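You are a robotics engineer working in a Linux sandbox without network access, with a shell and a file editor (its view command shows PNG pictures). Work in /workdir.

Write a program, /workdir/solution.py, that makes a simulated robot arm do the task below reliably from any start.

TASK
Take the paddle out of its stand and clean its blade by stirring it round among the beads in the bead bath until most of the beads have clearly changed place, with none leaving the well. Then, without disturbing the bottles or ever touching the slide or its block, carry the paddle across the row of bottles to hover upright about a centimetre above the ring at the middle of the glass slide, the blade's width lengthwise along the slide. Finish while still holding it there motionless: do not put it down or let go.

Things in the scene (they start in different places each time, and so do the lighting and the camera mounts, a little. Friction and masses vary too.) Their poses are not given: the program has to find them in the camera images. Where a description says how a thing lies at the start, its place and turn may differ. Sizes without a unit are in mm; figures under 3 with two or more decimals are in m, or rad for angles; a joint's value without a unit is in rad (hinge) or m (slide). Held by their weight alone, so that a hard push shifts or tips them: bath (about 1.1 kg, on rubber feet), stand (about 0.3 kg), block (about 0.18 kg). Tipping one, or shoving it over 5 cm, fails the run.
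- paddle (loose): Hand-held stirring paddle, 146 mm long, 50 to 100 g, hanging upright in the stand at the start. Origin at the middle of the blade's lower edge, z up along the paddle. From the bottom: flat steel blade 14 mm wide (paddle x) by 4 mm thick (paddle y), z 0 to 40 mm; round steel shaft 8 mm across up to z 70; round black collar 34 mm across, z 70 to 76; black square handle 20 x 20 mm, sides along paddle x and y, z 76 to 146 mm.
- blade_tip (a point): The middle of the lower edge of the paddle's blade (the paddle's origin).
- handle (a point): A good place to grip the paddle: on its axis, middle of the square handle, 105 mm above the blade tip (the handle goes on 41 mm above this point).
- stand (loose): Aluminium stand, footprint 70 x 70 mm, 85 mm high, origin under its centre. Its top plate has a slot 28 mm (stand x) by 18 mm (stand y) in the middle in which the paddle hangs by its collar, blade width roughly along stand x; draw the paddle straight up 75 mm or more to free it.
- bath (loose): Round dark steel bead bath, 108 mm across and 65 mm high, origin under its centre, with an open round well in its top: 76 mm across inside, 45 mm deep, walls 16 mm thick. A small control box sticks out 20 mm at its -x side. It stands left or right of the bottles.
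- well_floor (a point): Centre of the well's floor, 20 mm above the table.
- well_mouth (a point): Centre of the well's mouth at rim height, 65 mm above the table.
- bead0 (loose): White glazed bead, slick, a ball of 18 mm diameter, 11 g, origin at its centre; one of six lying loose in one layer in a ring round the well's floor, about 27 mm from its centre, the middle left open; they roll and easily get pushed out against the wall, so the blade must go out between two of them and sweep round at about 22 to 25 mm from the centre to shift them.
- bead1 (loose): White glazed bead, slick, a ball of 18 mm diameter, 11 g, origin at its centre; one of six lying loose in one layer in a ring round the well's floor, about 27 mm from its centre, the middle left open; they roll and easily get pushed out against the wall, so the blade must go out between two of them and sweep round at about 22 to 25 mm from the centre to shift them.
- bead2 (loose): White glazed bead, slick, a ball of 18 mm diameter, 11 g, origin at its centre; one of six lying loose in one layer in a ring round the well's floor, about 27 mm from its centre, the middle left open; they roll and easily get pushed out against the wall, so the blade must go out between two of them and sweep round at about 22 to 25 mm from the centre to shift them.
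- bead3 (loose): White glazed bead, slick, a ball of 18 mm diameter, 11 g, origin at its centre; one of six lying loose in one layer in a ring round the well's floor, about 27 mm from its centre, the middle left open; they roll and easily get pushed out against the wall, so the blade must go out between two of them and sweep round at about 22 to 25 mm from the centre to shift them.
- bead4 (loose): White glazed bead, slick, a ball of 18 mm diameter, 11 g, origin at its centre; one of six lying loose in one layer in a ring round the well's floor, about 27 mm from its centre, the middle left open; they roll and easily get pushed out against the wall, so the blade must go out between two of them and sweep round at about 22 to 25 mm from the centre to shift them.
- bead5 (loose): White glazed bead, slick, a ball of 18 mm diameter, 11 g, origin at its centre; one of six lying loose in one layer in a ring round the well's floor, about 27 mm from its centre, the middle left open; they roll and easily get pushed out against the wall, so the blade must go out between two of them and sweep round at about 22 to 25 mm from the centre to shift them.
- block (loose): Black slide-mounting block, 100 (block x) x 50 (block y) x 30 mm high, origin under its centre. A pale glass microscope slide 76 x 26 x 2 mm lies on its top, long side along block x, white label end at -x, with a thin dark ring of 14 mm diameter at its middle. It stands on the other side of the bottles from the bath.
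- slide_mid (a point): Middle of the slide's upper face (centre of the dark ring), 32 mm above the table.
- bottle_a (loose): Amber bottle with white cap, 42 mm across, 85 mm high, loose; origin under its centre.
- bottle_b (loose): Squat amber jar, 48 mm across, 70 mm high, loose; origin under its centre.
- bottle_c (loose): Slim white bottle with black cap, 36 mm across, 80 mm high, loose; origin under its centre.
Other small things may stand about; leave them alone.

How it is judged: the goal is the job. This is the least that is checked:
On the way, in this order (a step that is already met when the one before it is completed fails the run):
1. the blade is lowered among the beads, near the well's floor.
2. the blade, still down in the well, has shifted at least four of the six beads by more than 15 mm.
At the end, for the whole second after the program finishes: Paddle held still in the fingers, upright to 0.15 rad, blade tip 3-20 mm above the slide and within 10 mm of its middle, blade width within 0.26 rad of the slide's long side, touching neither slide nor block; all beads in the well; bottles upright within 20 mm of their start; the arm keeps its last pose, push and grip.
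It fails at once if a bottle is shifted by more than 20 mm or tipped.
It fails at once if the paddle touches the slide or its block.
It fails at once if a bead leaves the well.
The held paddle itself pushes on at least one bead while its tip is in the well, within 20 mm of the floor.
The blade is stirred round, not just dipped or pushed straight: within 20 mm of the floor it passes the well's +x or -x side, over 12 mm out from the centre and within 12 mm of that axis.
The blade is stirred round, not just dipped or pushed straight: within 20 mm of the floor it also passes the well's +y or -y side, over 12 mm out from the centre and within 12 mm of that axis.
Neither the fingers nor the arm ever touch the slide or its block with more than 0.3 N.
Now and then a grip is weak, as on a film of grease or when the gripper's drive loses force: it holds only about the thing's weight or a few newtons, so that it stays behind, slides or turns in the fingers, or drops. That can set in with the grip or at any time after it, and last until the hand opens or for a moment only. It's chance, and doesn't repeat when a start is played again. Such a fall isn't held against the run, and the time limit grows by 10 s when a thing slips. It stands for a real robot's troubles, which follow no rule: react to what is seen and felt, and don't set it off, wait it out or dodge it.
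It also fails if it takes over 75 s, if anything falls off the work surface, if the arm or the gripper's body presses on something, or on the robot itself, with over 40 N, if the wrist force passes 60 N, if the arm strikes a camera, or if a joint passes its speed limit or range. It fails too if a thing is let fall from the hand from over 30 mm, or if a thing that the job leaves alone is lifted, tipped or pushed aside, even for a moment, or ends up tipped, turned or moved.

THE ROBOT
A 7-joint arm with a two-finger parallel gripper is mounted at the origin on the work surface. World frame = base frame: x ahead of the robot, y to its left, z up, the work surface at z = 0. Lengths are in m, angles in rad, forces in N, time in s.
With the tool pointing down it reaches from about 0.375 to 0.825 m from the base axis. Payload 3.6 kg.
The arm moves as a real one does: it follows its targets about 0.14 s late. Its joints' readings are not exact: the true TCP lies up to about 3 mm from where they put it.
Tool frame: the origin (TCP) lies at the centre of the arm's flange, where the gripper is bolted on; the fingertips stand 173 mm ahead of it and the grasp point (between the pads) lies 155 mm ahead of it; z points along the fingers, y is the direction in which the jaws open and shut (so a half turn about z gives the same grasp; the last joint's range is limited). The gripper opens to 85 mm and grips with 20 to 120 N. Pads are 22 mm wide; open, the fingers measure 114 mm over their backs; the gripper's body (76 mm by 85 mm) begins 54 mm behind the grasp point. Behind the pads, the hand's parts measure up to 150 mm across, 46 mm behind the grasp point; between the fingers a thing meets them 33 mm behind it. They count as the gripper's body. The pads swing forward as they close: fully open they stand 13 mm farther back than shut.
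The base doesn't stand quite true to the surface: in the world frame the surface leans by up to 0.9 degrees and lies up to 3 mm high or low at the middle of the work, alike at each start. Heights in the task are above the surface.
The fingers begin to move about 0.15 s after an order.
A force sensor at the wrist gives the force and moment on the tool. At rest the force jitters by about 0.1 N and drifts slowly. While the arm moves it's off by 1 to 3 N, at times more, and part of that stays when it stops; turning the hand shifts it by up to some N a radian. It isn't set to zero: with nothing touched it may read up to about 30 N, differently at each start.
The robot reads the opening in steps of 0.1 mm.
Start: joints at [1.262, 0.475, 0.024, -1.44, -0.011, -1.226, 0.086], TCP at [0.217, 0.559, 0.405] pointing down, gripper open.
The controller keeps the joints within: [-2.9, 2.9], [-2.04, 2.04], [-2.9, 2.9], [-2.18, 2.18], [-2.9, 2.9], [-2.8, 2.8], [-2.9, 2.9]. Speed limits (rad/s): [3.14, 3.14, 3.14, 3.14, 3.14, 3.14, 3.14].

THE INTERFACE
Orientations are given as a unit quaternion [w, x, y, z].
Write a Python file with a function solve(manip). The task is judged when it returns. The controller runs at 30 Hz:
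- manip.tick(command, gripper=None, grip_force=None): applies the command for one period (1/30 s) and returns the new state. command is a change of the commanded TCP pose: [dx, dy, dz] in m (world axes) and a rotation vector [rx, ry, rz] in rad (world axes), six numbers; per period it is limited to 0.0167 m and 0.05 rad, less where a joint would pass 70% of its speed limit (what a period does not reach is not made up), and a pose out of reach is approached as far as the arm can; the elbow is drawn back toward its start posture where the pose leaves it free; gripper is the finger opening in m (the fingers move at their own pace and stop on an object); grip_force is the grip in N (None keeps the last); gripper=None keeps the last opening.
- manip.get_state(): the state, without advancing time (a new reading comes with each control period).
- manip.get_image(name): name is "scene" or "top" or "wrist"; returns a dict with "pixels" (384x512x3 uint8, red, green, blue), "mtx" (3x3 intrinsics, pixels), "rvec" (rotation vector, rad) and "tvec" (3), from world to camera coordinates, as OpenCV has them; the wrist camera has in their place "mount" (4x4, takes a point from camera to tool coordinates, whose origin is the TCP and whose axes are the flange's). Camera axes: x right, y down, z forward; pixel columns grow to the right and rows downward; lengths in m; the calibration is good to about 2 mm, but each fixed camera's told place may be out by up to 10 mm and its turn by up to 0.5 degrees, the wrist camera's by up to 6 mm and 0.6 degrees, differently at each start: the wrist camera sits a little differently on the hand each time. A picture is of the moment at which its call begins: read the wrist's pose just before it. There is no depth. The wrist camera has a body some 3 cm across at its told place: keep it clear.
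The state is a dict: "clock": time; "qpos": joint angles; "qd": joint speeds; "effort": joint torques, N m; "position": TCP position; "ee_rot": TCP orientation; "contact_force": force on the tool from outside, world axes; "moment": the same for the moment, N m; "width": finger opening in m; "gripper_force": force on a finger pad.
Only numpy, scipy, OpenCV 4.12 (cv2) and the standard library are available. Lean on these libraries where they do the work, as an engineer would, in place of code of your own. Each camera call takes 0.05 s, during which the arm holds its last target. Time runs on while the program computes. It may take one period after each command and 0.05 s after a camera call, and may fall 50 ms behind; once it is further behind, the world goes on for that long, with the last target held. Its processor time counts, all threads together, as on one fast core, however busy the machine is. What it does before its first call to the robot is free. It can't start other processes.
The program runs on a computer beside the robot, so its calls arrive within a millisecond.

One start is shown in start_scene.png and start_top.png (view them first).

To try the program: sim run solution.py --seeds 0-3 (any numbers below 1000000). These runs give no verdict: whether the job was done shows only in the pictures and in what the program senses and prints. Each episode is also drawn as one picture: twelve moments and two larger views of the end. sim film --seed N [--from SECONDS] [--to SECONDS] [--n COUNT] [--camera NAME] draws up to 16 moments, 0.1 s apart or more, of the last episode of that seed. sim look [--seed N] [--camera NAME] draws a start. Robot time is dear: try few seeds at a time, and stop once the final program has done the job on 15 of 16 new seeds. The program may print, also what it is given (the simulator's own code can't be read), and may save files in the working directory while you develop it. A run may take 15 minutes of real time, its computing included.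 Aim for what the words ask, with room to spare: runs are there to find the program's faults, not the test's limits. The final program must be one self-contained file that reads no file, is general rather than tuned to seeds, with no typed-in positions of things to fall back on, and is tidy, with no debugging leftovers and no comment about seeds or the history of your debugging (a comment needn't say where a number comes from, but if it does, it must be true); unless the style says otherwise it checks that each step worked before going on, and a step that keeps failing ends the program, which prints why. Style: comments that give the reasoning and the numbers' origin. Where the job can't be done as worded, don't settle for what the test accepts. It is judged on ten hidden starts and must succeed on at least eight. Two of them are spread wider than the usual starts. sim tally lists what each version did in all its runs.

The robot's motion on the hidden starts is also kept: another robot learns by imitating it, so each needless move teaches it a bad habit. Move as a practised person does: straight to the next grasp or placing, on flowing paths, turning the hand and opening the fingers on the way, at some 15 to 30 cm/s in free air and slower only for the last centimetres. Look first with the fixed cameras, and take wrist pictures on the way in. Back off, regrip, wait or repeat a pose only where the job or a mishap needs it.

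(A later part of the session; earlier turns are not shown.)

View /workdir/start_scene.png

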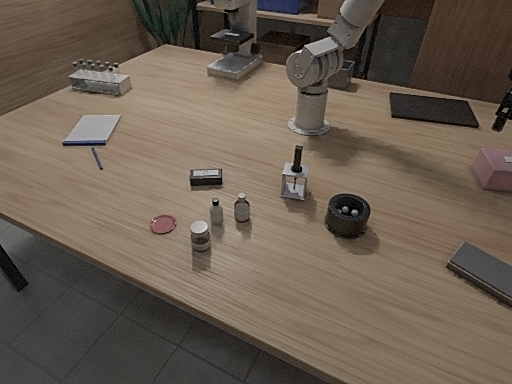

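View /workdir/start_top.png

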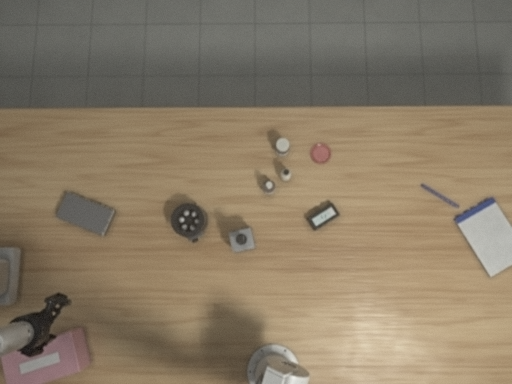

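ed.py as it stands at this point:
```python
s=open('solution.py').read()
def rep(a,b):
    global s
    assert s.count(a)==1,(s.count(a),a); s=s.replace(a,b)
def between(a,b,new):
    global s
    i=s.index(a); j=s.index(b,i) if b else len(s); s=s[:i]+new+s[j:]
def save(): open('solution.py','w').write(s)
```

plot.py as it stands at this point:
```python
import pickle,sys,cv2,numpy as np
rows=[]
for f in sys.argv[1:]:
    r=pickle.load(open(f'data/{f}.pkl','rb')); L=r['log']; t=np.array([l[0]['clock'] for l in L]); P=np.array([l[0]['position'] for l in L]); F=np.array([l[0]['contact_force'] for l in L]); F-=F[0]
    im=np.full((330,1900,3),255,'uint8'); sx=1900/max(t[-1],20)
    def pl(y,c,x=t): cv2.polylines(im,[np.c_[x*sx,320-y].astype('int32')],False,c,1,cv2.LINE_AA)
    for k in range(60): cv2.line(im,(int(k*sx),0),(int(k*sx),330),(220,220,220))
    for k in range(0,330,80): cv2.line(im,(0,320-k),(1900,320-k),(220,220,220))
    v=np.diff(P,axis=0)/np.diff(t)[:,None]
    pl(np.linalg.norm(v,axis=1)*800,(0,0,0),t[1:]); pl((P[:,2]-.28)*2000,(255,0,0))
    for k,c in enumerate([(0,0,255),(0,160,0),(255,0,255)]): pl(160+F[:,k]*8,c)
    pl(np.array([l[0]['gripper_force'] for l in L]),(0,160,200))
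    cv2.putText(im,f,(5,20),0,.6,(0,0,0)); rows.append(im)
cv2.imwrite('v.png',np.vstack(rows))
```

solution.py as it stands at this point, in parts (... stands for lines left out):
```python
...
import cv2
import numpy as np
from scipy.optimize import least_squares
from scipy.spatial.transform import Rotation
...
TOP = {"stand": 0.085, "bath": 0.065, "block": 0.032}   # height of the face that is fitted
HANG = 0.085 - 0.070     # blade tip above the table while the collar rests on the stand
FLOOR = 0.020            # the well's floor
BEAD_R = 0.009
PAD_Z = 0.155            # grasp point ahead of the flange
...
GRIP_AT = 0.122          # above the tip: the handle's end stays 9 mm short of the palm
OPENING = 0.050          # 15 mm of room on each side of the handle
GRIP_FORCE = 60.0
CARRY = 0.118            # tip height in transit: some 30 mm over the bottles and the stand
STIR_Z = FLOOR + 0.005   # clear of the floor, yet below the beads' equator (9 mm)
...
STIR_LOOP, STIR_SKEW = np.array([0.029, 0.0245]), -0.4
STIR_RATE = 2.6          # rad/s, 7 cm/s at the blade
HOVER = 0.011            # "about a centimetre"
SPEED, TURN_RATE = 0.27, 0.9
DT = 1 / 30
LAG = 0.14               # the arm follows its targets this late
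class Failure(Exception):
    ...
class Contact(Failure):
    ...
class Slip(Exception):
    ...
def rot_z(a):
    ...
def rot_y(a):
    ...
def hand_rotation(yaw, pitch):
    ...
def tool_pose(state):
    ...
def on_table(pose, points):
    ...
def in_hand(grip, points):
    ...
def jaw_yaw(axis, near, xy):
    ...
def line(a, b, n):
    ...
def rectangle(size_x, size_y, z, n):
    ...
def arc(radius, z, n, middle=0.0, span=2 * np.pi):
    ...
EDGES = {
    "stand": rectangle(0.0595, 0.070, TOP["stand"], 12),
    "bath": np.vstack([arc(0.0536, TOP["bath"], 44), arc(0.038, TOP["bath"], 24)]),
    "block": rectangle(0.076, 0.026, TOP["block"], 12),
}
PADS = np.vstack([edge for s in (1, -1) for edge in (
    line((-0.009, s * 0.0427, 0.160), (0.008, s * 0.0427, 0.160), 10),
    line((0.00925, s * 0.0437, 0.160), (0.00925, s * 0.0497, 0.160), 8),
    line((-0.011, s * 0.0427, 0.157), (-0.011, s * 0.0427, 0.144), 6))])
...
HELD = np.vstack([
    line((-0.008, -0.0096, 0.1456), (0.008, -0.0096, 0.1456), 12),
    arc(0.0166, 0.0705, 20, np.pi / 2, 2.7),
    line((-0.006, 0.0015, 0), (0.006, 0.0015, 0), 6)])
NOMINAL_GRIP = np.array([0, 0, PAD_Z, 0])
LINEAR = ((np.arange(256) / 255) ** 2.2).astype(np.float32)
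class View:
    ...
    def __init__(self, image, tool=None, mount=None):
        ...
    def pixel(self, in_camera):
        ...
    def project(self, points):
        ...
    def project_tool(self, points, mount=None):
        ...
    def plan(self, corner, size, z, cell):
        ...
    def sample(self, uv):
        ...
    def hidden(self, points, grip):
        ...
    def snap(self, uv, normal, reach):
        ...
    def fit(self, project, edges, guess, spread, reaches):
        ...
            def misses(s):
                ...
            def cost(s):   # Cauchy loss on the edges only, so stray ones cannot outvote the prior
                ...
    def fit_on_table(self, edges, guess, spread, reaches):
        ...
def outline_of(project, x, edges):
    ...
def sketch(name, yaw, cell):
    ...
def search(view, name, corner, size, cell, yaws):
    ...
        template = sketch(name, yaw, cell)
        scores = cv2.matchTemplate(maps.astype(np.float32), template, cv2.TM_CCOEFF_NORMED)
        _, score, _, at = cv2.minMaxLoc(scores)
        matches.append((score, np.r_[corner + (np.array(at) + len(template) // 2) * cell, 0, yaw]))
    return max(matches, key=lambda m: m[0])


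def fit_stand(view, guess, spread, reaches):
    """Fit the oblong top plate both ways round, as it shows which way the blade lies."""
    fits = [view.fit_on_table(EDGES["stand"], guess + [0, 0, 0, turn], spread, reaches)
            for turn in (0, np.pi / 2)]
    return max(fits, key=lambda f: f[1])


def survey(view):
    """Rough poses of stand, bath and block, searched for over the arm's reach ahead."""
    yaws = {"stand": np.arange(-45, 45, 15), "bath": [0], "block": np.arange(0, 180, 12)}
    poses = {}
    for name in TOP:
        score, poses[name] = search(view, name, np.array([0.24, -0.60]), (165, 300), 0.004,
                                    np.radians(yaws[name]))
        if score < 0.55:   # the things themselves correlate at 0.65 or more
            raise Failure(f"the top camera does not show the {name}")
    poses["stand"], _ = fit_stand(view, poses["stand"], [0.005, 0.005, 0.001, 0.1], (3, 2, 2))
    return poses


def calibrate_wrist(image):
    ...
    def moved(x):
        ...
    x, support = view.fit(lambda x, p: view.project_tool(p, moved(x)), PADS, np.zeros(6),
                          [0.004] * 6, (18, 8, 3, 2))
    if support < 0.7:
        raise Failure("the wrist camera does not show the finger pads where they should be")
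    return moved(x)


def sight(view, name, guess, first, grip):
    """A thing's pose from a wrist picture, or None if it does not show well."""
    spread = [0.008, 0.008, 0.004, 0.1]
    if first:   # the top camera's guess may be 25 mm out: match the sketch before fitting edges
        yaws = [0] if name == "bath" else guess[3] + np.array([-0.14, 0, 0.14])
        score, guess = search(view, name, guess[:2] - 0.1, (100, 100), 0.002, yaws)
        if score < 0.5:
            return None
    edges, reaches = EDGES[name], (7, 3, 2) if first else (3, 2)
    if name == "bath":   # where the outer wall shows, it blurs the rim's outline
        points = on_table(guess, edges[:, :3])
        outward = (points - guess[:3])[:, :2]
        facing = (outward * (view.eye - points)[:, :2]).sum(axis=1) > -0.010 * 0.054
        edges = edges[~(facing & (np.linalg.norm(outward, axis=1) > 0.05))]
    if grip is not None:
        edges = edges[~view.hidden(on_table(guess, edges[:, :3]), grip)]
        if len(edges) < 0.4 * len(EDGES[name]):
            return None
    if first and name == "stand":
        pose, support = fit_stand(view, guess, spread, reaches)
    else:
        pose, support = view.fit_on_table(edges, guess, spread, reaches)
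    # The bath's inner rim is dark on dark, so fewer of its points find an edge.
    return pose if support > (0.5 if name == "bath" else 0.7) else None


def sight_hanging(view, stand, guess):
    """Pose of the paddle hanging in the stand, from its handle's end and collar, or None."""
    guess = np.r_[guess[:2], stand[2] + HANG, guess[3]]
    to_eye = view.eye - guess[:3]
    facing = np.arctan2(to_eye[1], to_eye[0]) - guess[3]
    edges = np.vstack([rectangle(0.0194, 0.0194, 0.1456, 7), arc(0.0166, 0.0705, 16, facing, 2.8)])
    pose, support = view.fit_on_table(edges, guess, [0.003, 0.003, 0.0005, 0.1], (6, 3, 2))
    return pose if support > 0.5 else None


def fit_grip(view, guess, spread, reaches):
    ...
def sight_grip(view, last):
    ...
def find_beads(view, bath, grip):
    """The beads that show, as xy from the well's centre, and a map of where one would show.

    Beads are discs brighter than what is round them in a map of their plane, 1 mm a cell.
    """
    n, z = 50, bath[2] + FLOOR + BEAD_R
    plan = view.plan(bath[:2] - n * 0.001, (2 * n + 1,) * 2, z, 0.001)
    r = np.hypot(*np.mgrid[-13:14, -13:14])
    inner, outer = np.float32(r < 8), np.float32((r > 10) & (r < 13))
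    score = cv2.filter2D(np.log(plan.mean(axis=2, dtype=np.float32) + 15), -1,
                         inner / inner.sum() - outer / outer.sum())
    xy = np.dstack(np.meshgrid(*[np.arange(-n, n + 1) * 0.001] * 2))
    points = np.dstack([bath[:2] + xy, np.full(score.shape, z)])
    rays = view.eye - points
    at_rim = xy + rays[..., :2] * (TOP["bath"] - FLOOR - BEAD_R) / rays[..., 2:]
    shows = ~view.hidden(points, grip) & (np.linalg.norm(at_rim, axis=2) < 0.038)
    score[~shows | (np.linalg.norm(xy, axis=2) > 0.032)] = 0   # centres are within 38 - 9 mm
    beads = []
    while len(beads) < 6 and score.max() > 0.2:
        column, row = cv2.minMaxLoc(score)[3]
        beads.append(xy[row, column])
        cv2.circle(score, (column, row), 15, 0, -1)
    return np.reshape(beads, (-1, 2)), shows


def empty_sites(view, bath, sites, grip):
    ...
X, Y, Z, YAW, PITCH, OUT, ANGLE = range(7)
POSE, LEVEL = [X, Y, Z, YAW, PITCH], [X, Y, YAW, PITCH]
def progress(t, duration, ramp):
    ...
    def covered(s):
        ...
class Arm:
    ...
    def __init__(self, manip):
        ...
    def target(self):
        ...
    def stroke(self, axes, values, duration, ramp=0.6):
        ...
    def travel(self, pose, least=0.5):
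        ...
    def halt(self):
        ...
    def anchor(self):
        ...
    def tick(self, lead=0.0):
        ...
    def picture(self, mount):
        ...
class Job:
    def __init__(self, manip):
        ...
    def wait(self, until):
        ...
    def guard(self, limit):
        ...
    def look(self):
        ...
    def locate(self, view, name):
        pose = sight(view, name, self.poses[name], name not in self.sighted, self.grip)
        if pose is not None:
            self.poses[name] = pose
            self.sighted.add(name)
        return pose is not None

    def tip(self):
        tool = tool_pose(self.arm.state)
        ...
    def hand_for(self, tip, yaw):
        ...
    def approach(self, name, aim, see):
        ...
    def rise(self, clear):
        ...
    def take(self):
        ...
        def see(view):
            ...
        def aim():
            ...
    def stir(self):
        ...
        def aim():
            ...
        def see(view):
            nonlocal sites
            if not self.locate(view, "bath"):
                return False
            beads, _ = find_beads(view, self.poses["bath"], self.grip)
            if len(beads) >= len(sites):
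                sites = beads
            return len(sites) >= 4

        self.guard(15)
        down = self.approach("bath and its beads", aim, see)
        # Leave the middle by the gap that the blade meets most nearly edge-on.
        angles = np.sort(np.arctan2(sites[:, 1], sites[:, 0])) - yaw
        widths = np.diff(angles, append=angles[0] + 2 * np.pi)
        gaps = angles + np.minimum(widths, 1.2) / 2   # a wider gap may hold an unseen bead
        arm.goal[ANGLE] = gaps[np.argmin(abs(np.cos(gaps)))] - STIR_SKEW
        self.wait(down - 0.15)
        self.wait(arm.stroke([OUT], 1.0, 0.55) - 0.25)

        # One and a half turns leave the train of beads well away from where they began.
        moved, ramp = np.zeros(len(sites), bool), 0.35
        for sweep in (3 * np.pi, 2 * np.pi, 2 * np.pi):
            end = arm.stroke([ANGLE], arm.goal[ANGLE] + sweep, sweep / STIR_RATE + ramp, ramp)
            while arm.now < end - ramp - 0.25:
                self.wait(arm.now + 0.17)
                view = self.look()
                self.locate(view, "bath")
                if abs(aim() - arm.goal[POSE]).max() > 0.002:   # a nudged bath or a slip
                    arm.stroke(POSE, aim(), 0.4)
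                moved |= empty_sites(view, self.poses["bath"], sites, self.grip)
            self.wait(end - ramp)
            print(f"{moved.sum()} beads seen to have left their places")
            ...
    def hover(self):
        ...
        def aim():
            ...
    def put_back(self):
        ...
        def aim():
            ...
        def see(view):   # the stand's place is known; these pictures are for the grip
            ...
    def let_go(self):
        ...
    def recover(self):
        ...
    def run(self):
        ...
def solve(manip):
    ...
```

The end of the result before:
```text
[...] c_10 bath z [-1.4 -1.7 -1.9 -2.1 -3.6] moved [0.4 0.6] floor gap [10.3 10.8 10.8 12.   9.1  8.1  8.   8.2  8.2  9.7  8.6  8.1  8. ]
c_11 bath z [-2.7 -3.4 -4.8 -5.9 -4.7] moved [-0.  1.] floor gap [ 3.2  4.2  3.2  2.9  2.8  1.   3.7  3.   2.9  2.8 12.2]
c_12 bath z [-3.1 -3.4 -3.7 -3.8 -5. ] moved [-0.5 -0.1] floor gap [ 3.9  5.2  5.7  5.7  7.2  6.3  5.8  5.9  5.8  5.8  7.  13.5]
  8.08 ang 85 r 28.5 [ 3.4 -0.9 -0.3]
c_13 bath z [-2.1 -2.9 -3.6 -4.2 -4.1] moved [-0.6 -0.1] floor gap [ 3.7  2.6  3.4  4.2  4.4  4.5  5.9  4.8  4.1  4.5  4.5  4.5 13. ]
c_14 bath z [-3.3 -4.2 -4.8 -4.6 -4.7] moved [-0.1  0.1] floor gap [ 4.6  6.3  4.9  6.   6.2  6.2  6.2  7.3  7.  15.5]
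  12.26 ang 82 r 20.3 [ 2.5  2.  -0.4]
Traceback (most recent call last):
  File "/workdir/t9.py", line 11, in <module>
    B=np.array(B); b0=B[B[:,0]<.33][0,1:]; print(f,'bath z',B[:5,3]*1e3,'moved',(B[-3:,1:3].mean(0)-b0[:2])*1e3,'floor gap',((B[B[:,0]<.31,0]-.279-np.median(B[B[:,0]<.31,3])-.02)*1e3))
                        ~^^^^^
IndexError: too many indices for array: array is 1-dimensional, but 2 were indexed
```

```bash
cd /workdir; cat > t13.py <<'E'
from solution import *
import pickle,sys
np.set_printoptions(precision=1,suppress=True,linewidth=200)
rows=[]
for f in sys.argv[1:]:
    r=pickle.load(open(f'data/{f}.pkl','rb')); poses=survey(View(r['pics'][0][1])); P=[p for p in r['pics'] if p[2]=='wrist']; M=calibrate_wrist(P[0][1]); b=poses['bath']; first=True; ims=[]; g=NOMINAL_GRIP+[-.001,0,.001,0]; sites=np.zeros((0,2))
    for st,w,_ in P:
        if np.linalg.norm(st['position'][:2]-b[:2])<.14 and st['width']<.03 and len(ims)<22:
            v=View(w,tool_pose(st),M); p=sight(v,'bath',b,first,g)
            if p is not None: b=p; first=False
            pl=v.plan(b[:2]-.06,(121,121),b[2]+.029,.001).copy(); beads,shows=find_beads(v,b,g)
            if p is not None and st['position'][2]>.315 and len(beads)>=len(sites) and len(ims)<7: sites=beads
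            pl[10:111,10:111,2][~shows]+=30
            pl=cv2.resize((255*(pl[...,::-1]/255)**.8).astype('uint8'),None,fx=1.5,fy=1.5)
            for q in beads: cv2.circle(pl,tuple(((q+.06)*1500).astype(int)),3,(0,0,255),-1)
            if len(sites):
              for q,e in zip(sites,empty_sites(v,b,sites,g)): cv2.circle(pl,tuple(((q+.06)*1500).astype(int)),6,(0,255,0) if e else (255,255,0),1+int(e))
            cv2.putText(pl,'%.1f %s'%(st['clock'],p is not None),(2,12),0,.45,(0,0,255)); ims.append(pl)
    ims+=[ims[0]*0]*(22-len(ims)); rows+=[np.hstack(ims[:11]),np.hstack(ims[11:])]
cv2.imwrite('v.png',np.vstack(rows))
E
python3 t13.py c_8 c_10 c_15 c_13
```

View /workdir/v.png

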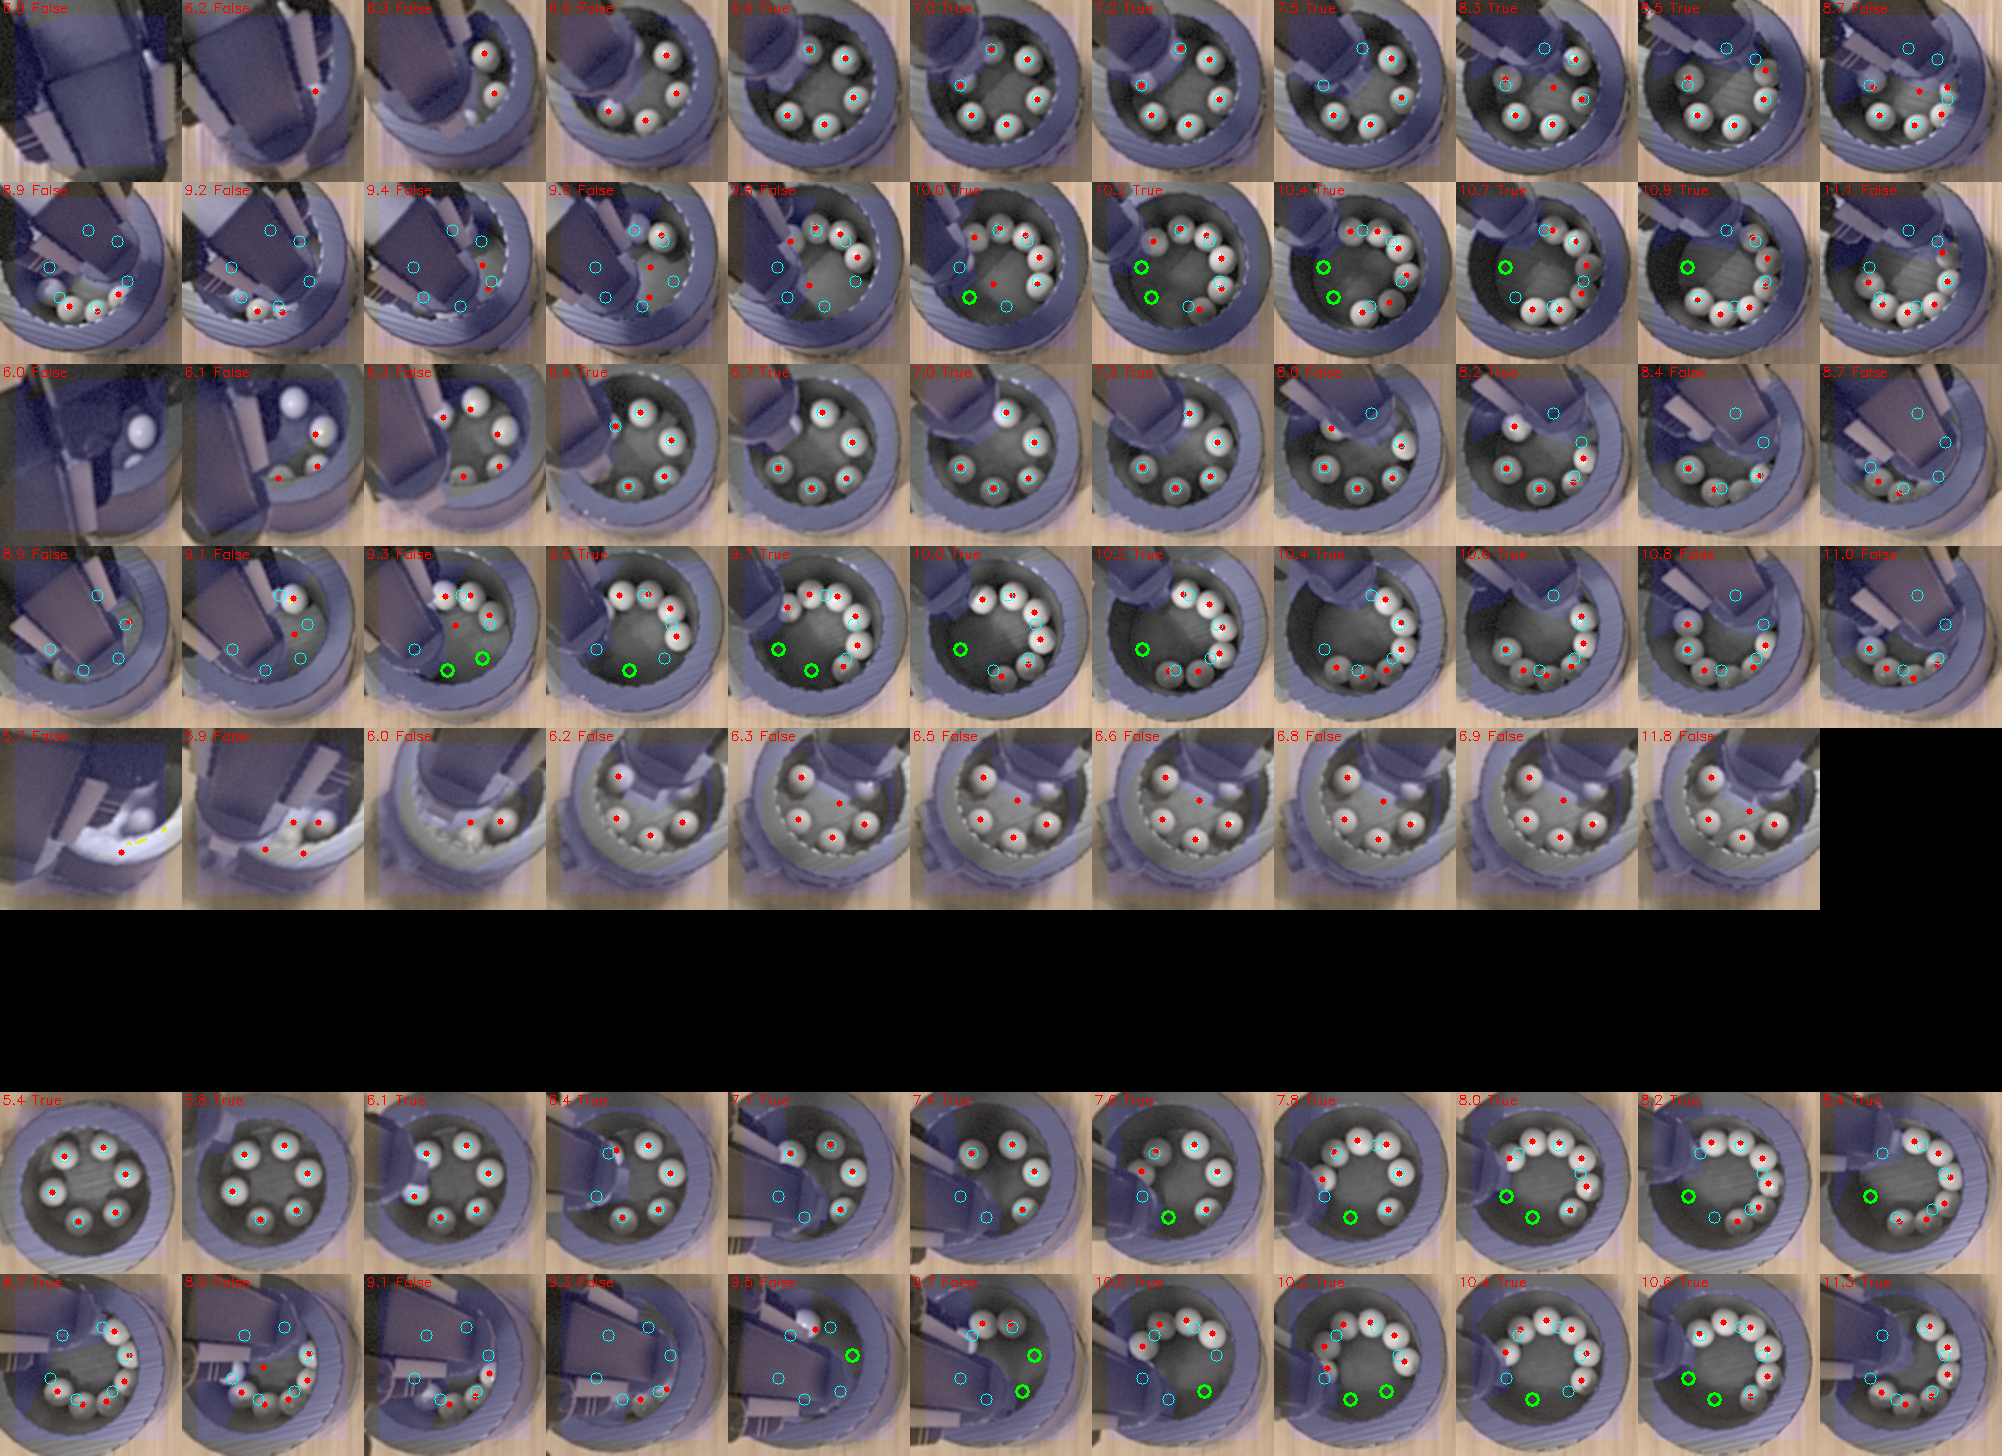

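```bash
cd /workdir; python3 - <<'E'
from ed import *
rep("""    poses["stand"], _ = fit_stand(view, poses["stand"], [0.005, 0.005, 0.001, 0.1], (3, 2, 2))
""","""        poses[name], _ = fit_thing(view, name, poses[name], [0.005, 0.005, 0.001, 0.1], (3, 2, 2))
""")
between("def fit_stand","def survey",'''def fit_thing(view, name, guess, spread, reaches, grip=None, both_ways=True):
    """Edge fit of stand, bath or slide, leaving out what the hand hides: pose and support."""
    edges = EDGES[name]
    points = on_table(guess, edges[:, :3])
    keep = np.ones(len(edges), bool) if grip is None else ~view.hidden(points, grip)
    if name == "bath" and view.tool is not None:   # where the outer wall shows, it blurs the rim
        outward = (points - guess[:3])[:, :2] / 0.054
        facing = (outward * (view.eye - points)[:, :2]).sum(axis=1) > -0.010
        keep &= ~(facing & (np.linalg.norm(outward, axis=1) > 0.9))
    if keep.mean() < 0.4:
        return guess, 0.0
    # The stand's oblong top plate shows which way the blade lies: try it both ways round.
    turns = (0, np.pi / 2) if name == "stand" and both_ways else (0,)
    return max((view.fit_on_table(edges[keep], guess + [0, 0, 0, turn], spread, reaches)
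                for turn in turns), key=lambda fit: fit[1])


''')
between("def sight(view","def sight_hanging",'''def sight(view, name, guess, first, grip):
    """A thing's pose from a wrist picture, or None if it does not show well."""
    spread = [0.008, 0.008, 0.003, 0.1]
    enough = 0.5 if name == "bath" else 0.7   # the bath's inner rim is dark on dark
    pose, support = fit_thing(view, name, guess, spread, (8, 3, 2) if first else (3, 2), grip, first)
    if first and support < enough + 0.1:   # the guess may be too far out: match the sketch
        yaws = [0] if name == "bath" else guess[3] + np.array([-0.14, 0, 0.14])
        _, start = search(view, name, guess[:2] - 0.1, (100, 100), 0.002, yaws)
        start[2] = guess[2]
        pose, support = max((pose, support), fit_thing(view, name, start, spread, (7, 3, 2), grip),
                            key=lambda fit: fit[1])
    return pose if support > enough else None


''')
rep("""        if pose is not None:
            self.poses[name] = pose
""","""        if pose is not None:
            if not self.sighted:   # most of the top camera's error is common to all three things
                error = pose[:3] - self.poses[name][:3]
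                for other in self.poses.values():
                    other[:3] += error
            self.poses[name] = pose
""")
rep("""    score[~shows | (np.linalg.norm(xy, axis=2) > 0.032)] = 0   # centres are within 38 - 9 mm""",
"""    score[~shows | (abs(np.linalg.norm(xy, axis=2) - 0.027) > 0.005)] = 0   # the beads' ring""")
between("            print(f\"{moved.sum()} beads seen","                break",'''            # The hand hides half the ring. But the beads run in single file, so three that have
            # been swept out of their places have driven the others on before them.
            print(f"{moved.sum()} beads seen to have left their places")
            if moved.sum() >= 3:
''')
save()
E
cat > t14.py <<'E'
from solution import *
import solution,pickle,glob,sys
np.set_printoptions(precision=1,suppress=True,linewidth=220)
for f in sorted(sum([glob.glob(f'data/{a}.pkl') for a in sys.argv[1:]],[])):
    r=pickle.load(open(f,'rb')); poses=survey(View(r['pics'][0][1])); P=[p for p in r['pics'] if p[2]=='wrist']; M=calibrate_wrist(P[0][1]); g=NOMINAL_GRIP+[-.001,0,.001,0]
    o={n:[] for n in TOP}; last={}; cnt={n:0 for n in TOP}; G=None
    for st,w,_ in P[1:]:
        held=st['width']<.03
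        for n in TOP:
            if np.linalg.norm(st['position'][:2]-poses[n][:2])<.14 and held!=(n=='stand') and cnt[n]<7 and (n!='block' or st['clock']>10):
                cnt[n]+=1; v=View(w,tool_pose(st),M)
                _,q=fit_thing(v,n,poses[n],[.008,.008,.003,.1],(8,3,2),g if held else None)
                p=sight(v,n,poses[n],True,g if held else None)
                o[n].append((q,p))
                if p is not None: last[n]=p
                if p is not None and G is None:
                    G=p[:3]-poses[n][:3]
                    for x in poses.values(): x[:3]+=G
    print(f,G*1e3)
    for n in last: print('   ',n,'guess err',(poses[n]-last[n])[:3]*1e3,' '.join('%.2f:%s'%(q,'-' if p is None else '%.1f/%.1f%s'%(np.hypot(*(p-last[n])[:2])*1e3,p[2]*1e3,'FLIP'*int(n=='stand' and abs(np.sin(p[3]-last[n][3]))>.3))) for q,p in o[n]))
E
python3 t14.py 'b_*' 'c_*'
```

```text
data/b_0.pkl [-1.1 -0.9 -3.8]
    stand guess err [0.1 0.8 1.2] 0.88:0.8/-3.7 0.90:0.2/-4.5 0.90:0.2/-5.0 0.90:0.0/-5.0
    bath guess err [-2.5 15.9 -0. ] 0.00:- 0.00:- 0.00:- 0.35:- 0.23:0.4/-3.0 0.29:0.2/-3.2 0.29:0.0/-3.9
    block guess err [2.4 0.5 0.1] 1.00:0.8/-3.4 1.00:0.5/-4.2 1.00:0.3/-4.1 1.00:0.1/-3.8 1.00:0.0/-3.8
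data/b_1.pkl [  8.7 -12.5  -3. ]
    stand guess err [0.6 0.6 1.9] 0.31:- 0.62:- 0.67:0.8/-3.0 0.92:0.2/-4.6 0.88:0.1/-4.6 0.88:0.0/-4.9
    bath guess err [ 0.4 -2.1  1. ] 0.72:1.8/-2.4 0.80:0.7/-2.4 0.81:0.1/-2.9 0.69:0.2/-3.5 0.00:- 0.00:- 0.63:0.0/-3.9
    block guess err [3.5 1.9 1.3] 1.00:0.4/-3.8 1.00:0.2/-3.8 1.00:0.1/-4.4 1.00:0.0/-4.3 1.00:0.0/-4.3
data/b_2.pkl [-5.8 -2.1 -1.6]
    stand guess err [0.1 0.5 0.9] 0.79:0.5/-1.6 0.83:0.6/-0.5 0.79:0.6/-2.0 0.83:0.2/-2.7 0.79:0.1/-2.8 0.73:0.3/-2.1 0.73:0.0/-2.4
    bath guess err [-1.1  0.7  2.2] 0.37:- 0.39:- 0.00:- 0.00:- 0.00:- 0.79:0.5/-3.8 0.83:0.0/-3.7
    block guess err [-0.4  1.3  2.4] 1.00:1.1/-3.5 1.00:1.0/-3.5 1.00:0.5/-4.0 1.00:0.3/-4.1 1.00:0.2/-3.3 1.00:0.0/-4.0
data/b_3.pkl [ 0.6  7.2 -1. ]
    stand guess err [-0.4  2.   3.2] 0.75:2.0/-1.0 0.85:1.6/-1.1 0.88:0.8/-2.0 0.88:0.6/-2.1 0.85:0.5/-2.6 0.77:0.1/-4.3 0.81:0.0/-4.3
    bath guess err [-0.5  1.9  2.4] 0.58:1.6/-3.8 0.75:1.6/-3.3 0.80:0.9/-2.8 0.74:0.5/-3.6 0.67:0.2/-3.9 0.72:0.0/-3.4 0.00:-
    block guess err [ 1.1 -0.2  2.8] 1.00:0.9/-3.1 1.00:0.3/-4.0 1.00:0.4/-3.8 1.00:0.6/-3.9 1.00:0.6/-3.9 1.00:0.4/-3.8 1.00:0.0/-3.8
data/b_4.pkl [ 6.6 -2.9 -1. ]
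    stand guess err [0.4 1.3 1.5] 0.48:- 0.85:1.4/-1.0 0.75:0.4/-0.9 0.88:0.1/-1.6 0.92:0.1/-2.4 0.90:0.2/-2.3 0.94:0.0/-2.5
    bath guess err [-0.8  4.5  2.2] 0.00:- 0.00:- 0.00:- 0.90:0.5/-1.8 0.86:0.2/-2.1 0.90:0.2/-2.4 0.71:0.0/-3.1
    block guess err [ 0.8 -0.5  2.2] 1.00:1.8/-2.4 1.00:1.8/-2.7 1.00:1.9/-2.4 1.00:1.2/-3.5 1.00:0.2/-3.1 1.00:0.0/-3.2 1.00:0.0/-3.2
data/b_5.pkl [ 1.2  1.8 -0.6]
    stand guess err [-0.1  2.1  3.2] 0.71:2.1/-0.6 0.88:1.3/-0.5 0.83:0.3/-2.0 0.83:0.4/-1.1 0.81:0.4/-2.1 0.90:0.1/-4.0 0.83:0.0/-3.8
    bath guess err [1.  1.4 3.2] 0.77:0.6/-2.8 0.79:0.0/-3.3 0.83:0.2/-2.7 0.79:0.5/-4.0 0.00:0.5/-3.8 0.81:0.4/-3.6 0.84:0.0/-3.8
    block guess err [-1.4  4.9  3. ] 1.00:1.1/-2.8 1.00:0.5/-2.8 1.00:0.1/-3.5 1.00:0.2/-3.4 1.00:0.0/-3.5 1.00:0.0/-3.6
data/b_6.pkl [ 3.6  1.2 -1. ]
    stand guess err [-0.   1.2  2.1] 0.60:- 0.83:1.2/-1.0 0.85:0.4/-2.2 0.88:0.2/-2.5 0.88:0.0/-3.1
    bath guess err [4.7 0.4 3.1] 0.00:- 0.00:- 0.00:0.6/-2.2 0.82:0.2/-2.9 0.71:0.2/-2.8 0.70:0.0/-3.9 0.00:-
    block guess err [-0.7 -0.4  2.6] 1.00:1.1/-3.7 1.00:0.4/-3.1 1.00:0.1/-3.1 1.00:0.1/-3.5 1.00:0.1/-3.6 1.00:0.0/-3.6
data/b_7.pkl [ 2.1  1.9 -0.4]
    stand guess err [1.1 1.4 3.5] 0.75:1.8/-0.4 0.85:1.0/-3.4 0.90:0.4/-3.2 0.90:0.3/-3.5 0.85:0.0/-3.9
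    bath guess err [-1.2 -0.3  3.1] 0.72:2.3/-3.4 0.70:1.4/-3.6 0.71:0.6/-2.4 0.66:0.6/-3.5 0.55:0.0/-3.5 0.00:- 0.00:-
    block guess err [2.1 2.3 0.8] 1.00:0.4/-0.8 1.00:1.2/-1.9 1.00:1.6/-2.6 1.00:1.5/-2.8 1.00:1.3/-2.4 1.00:0.0/-1.2
data/c_10.pkl [ 5.8 -3.6 -3.4]
    stand guess err [0.2 1.1 1.8] 0.56:- 0.77:1.1/-3.4 0.90:0.3/-5.2 0.90:0.3/-4.8 0.90:0.2/-5.0 0.88:0.0/-5.3
    bath guess err [ 0.7  2.4 -0.2] 0.00:- 0.00:- 0.94:1.2/-2.4 0.88:0.8/-2.1 0.88:0.7/-2.3 0.64:0.5/-2.6 0.53:0.0/-3.2
    block guess err [1.7 0.1 0.9] 1.00:1.7/-5.4 1.00:0.7/-4.6 1.00:0.5/-4.7 1.00:0.3/-4.3 1.00:0.2/-4.4 1.00:0.0/-4.4
data/c_11.pkl [11.8 -2.1 -0.4]
    stand guess err [0. 0. 0.] 0.33:- 0.46:- 0.56:- 0.58:- 0.50:- 0.44:- 0.38:0.0/-0.4
    bath guess err [0.8 1.9 3.6] 0.00:- 0.00:- 0.00:- 0.68:0.6/-1.9 0.86:1.1/-2.8 0.83:1.0/-3.7 0.64:0.0/-3.9
    block guess err [-0.7 -1.6  3.6] 1.00:2.1/-1.5 0.94:3.1/-0.7 1.00:1.6/-3.5 1.00:0.6/-4.0 1.00:0.3/-4.0 1.00:0.0/-4.0
data/c_12.pkl [-0.2 -5.5  1.5]
    stand guess err [-1.8  3.2  4.4] 0.92:3.7/1.6 0.90:2.3/0.8 0.90:0.3/-1.8 0.90:0.1/-2.5 0.88:0.0/-2.9
    bath guess err [-1.8  2.5  4.7] 0.75:1.8/-0.8 0.79:1.0/-1.4 0.75:0.4/-1.5 0.69:0.2/-1.5 0.45:0.3/-1.7 0.71:0.1/-2.3 0.67:0.0/-3.1
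    block guess err [-2.5  5.   4.4] 1.00:1.1/-2.6 1.00:0.7/-2.2 1.00:0.4/-2.1 1.00:0.2/-2.4 1.00:0.2/-2.8 1.00:0.0/-2.9 1.00:0.0/-2.8
data/c_13.pkl [-5.9 -8.2 -2.7]
    stand guess err [1.5 1.8 2.1] 0.71:2.3/-2.7 0.85:0.8/-4.9 0.88:0.4/-4.9 0.88:0.0/-4.8
    bath guess err [ -2.8 -13.2   1.1] 0.18:0.4/-2.3 0.38:0.6/-2.5 0.13:1.0/-3.1 0.35:0.7/-3.6 0.00:- 0.00:- 0.33:0.0/-3.8
    block guess err [2.9 2.3 1.2] 1.00:1.8/-2.2 1.00:1.0/-3.0 1.00:0.6/-3.7 1.00:0.2/-4.0 1.00:0.1/-3.9 1.00:0.0/-3.8
data/c_14.pkl [ -0.  -10.2  -1.7]
    stand guess err [0.6 1.6 0.1] 0.79:1.8/-1.7 0.71:7.4/-2.5 0.77:0.6/-1.5 0.81:0.0/-1.8
    bath guess err [-2.4 -1.   2.5] 0.83:0.5/-2.6 0.89:0.7/-3.4 0.83:0.9/-3.8 0.74:0.4/-4.5 0.69:0.2/-4.3 0.76:0.2/-4.4 0.00:0.0/-4.1
    block guess err [1.  0.7 1.6] 1.00:0.7/-3.2 1.00:0.4/-3.2 1.00:0.3/-3.0 1.00:0.2/-3.0 1.00:0.0/-3.3
data/c_15.pkl [ 0.1 -3.5  0.5]
    stand guess err [ 1.  -0.   4.8] 0.60:- 0.79:1.0/0.5 0.73:1.3/0.4 0.90:0.5/-3.2 0.88:0.0/-4.3
data/c_8.pkl [2.4 6.7 1.6]
    stand guess err [0.7 1.8 4.2] 0.88:1.9/1.6 0.75:1.5/2.2 0.79:0.4/-0.8 0.79:0.1/-1.7 0.75:0.0/-2.6
    bath guess err [-0.9  1.6  1.1] 0.00:- 0.00:- 0.00:- 0.84:1.3/-0.9 0.78:0.3/0.4 0.72:0.2/0.5 0.74:0.0/0.6
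data/c_9.pkl [-5.  -5.1 -1.9]
    stand guess err [1.8 1.4 3.1] 0.73:2.3/-1.9 0.79:0.7/-4.6 0.73:0.7/-4.0 0.77:0.0/-5.1
    bath guess err [2.4 0.8 1.9] 0.77:1.4/-1.6 0.72:1.4/-3.4 0.74:0.7/-4.0 0.74:0.3/-4.3 0.78:0.6/-3.6 0.84:0.2/-3.4 0.82:0.0/-3.7
    block guess err [1.3 2.3 1.7] 0.00:- 0.00:- 1.00:0.6/-2.2 1.00:0.6/-3.1 1.00:0.3/-4.7 1.00:0.2/-3.5 1.00:0.0/-3.7
```

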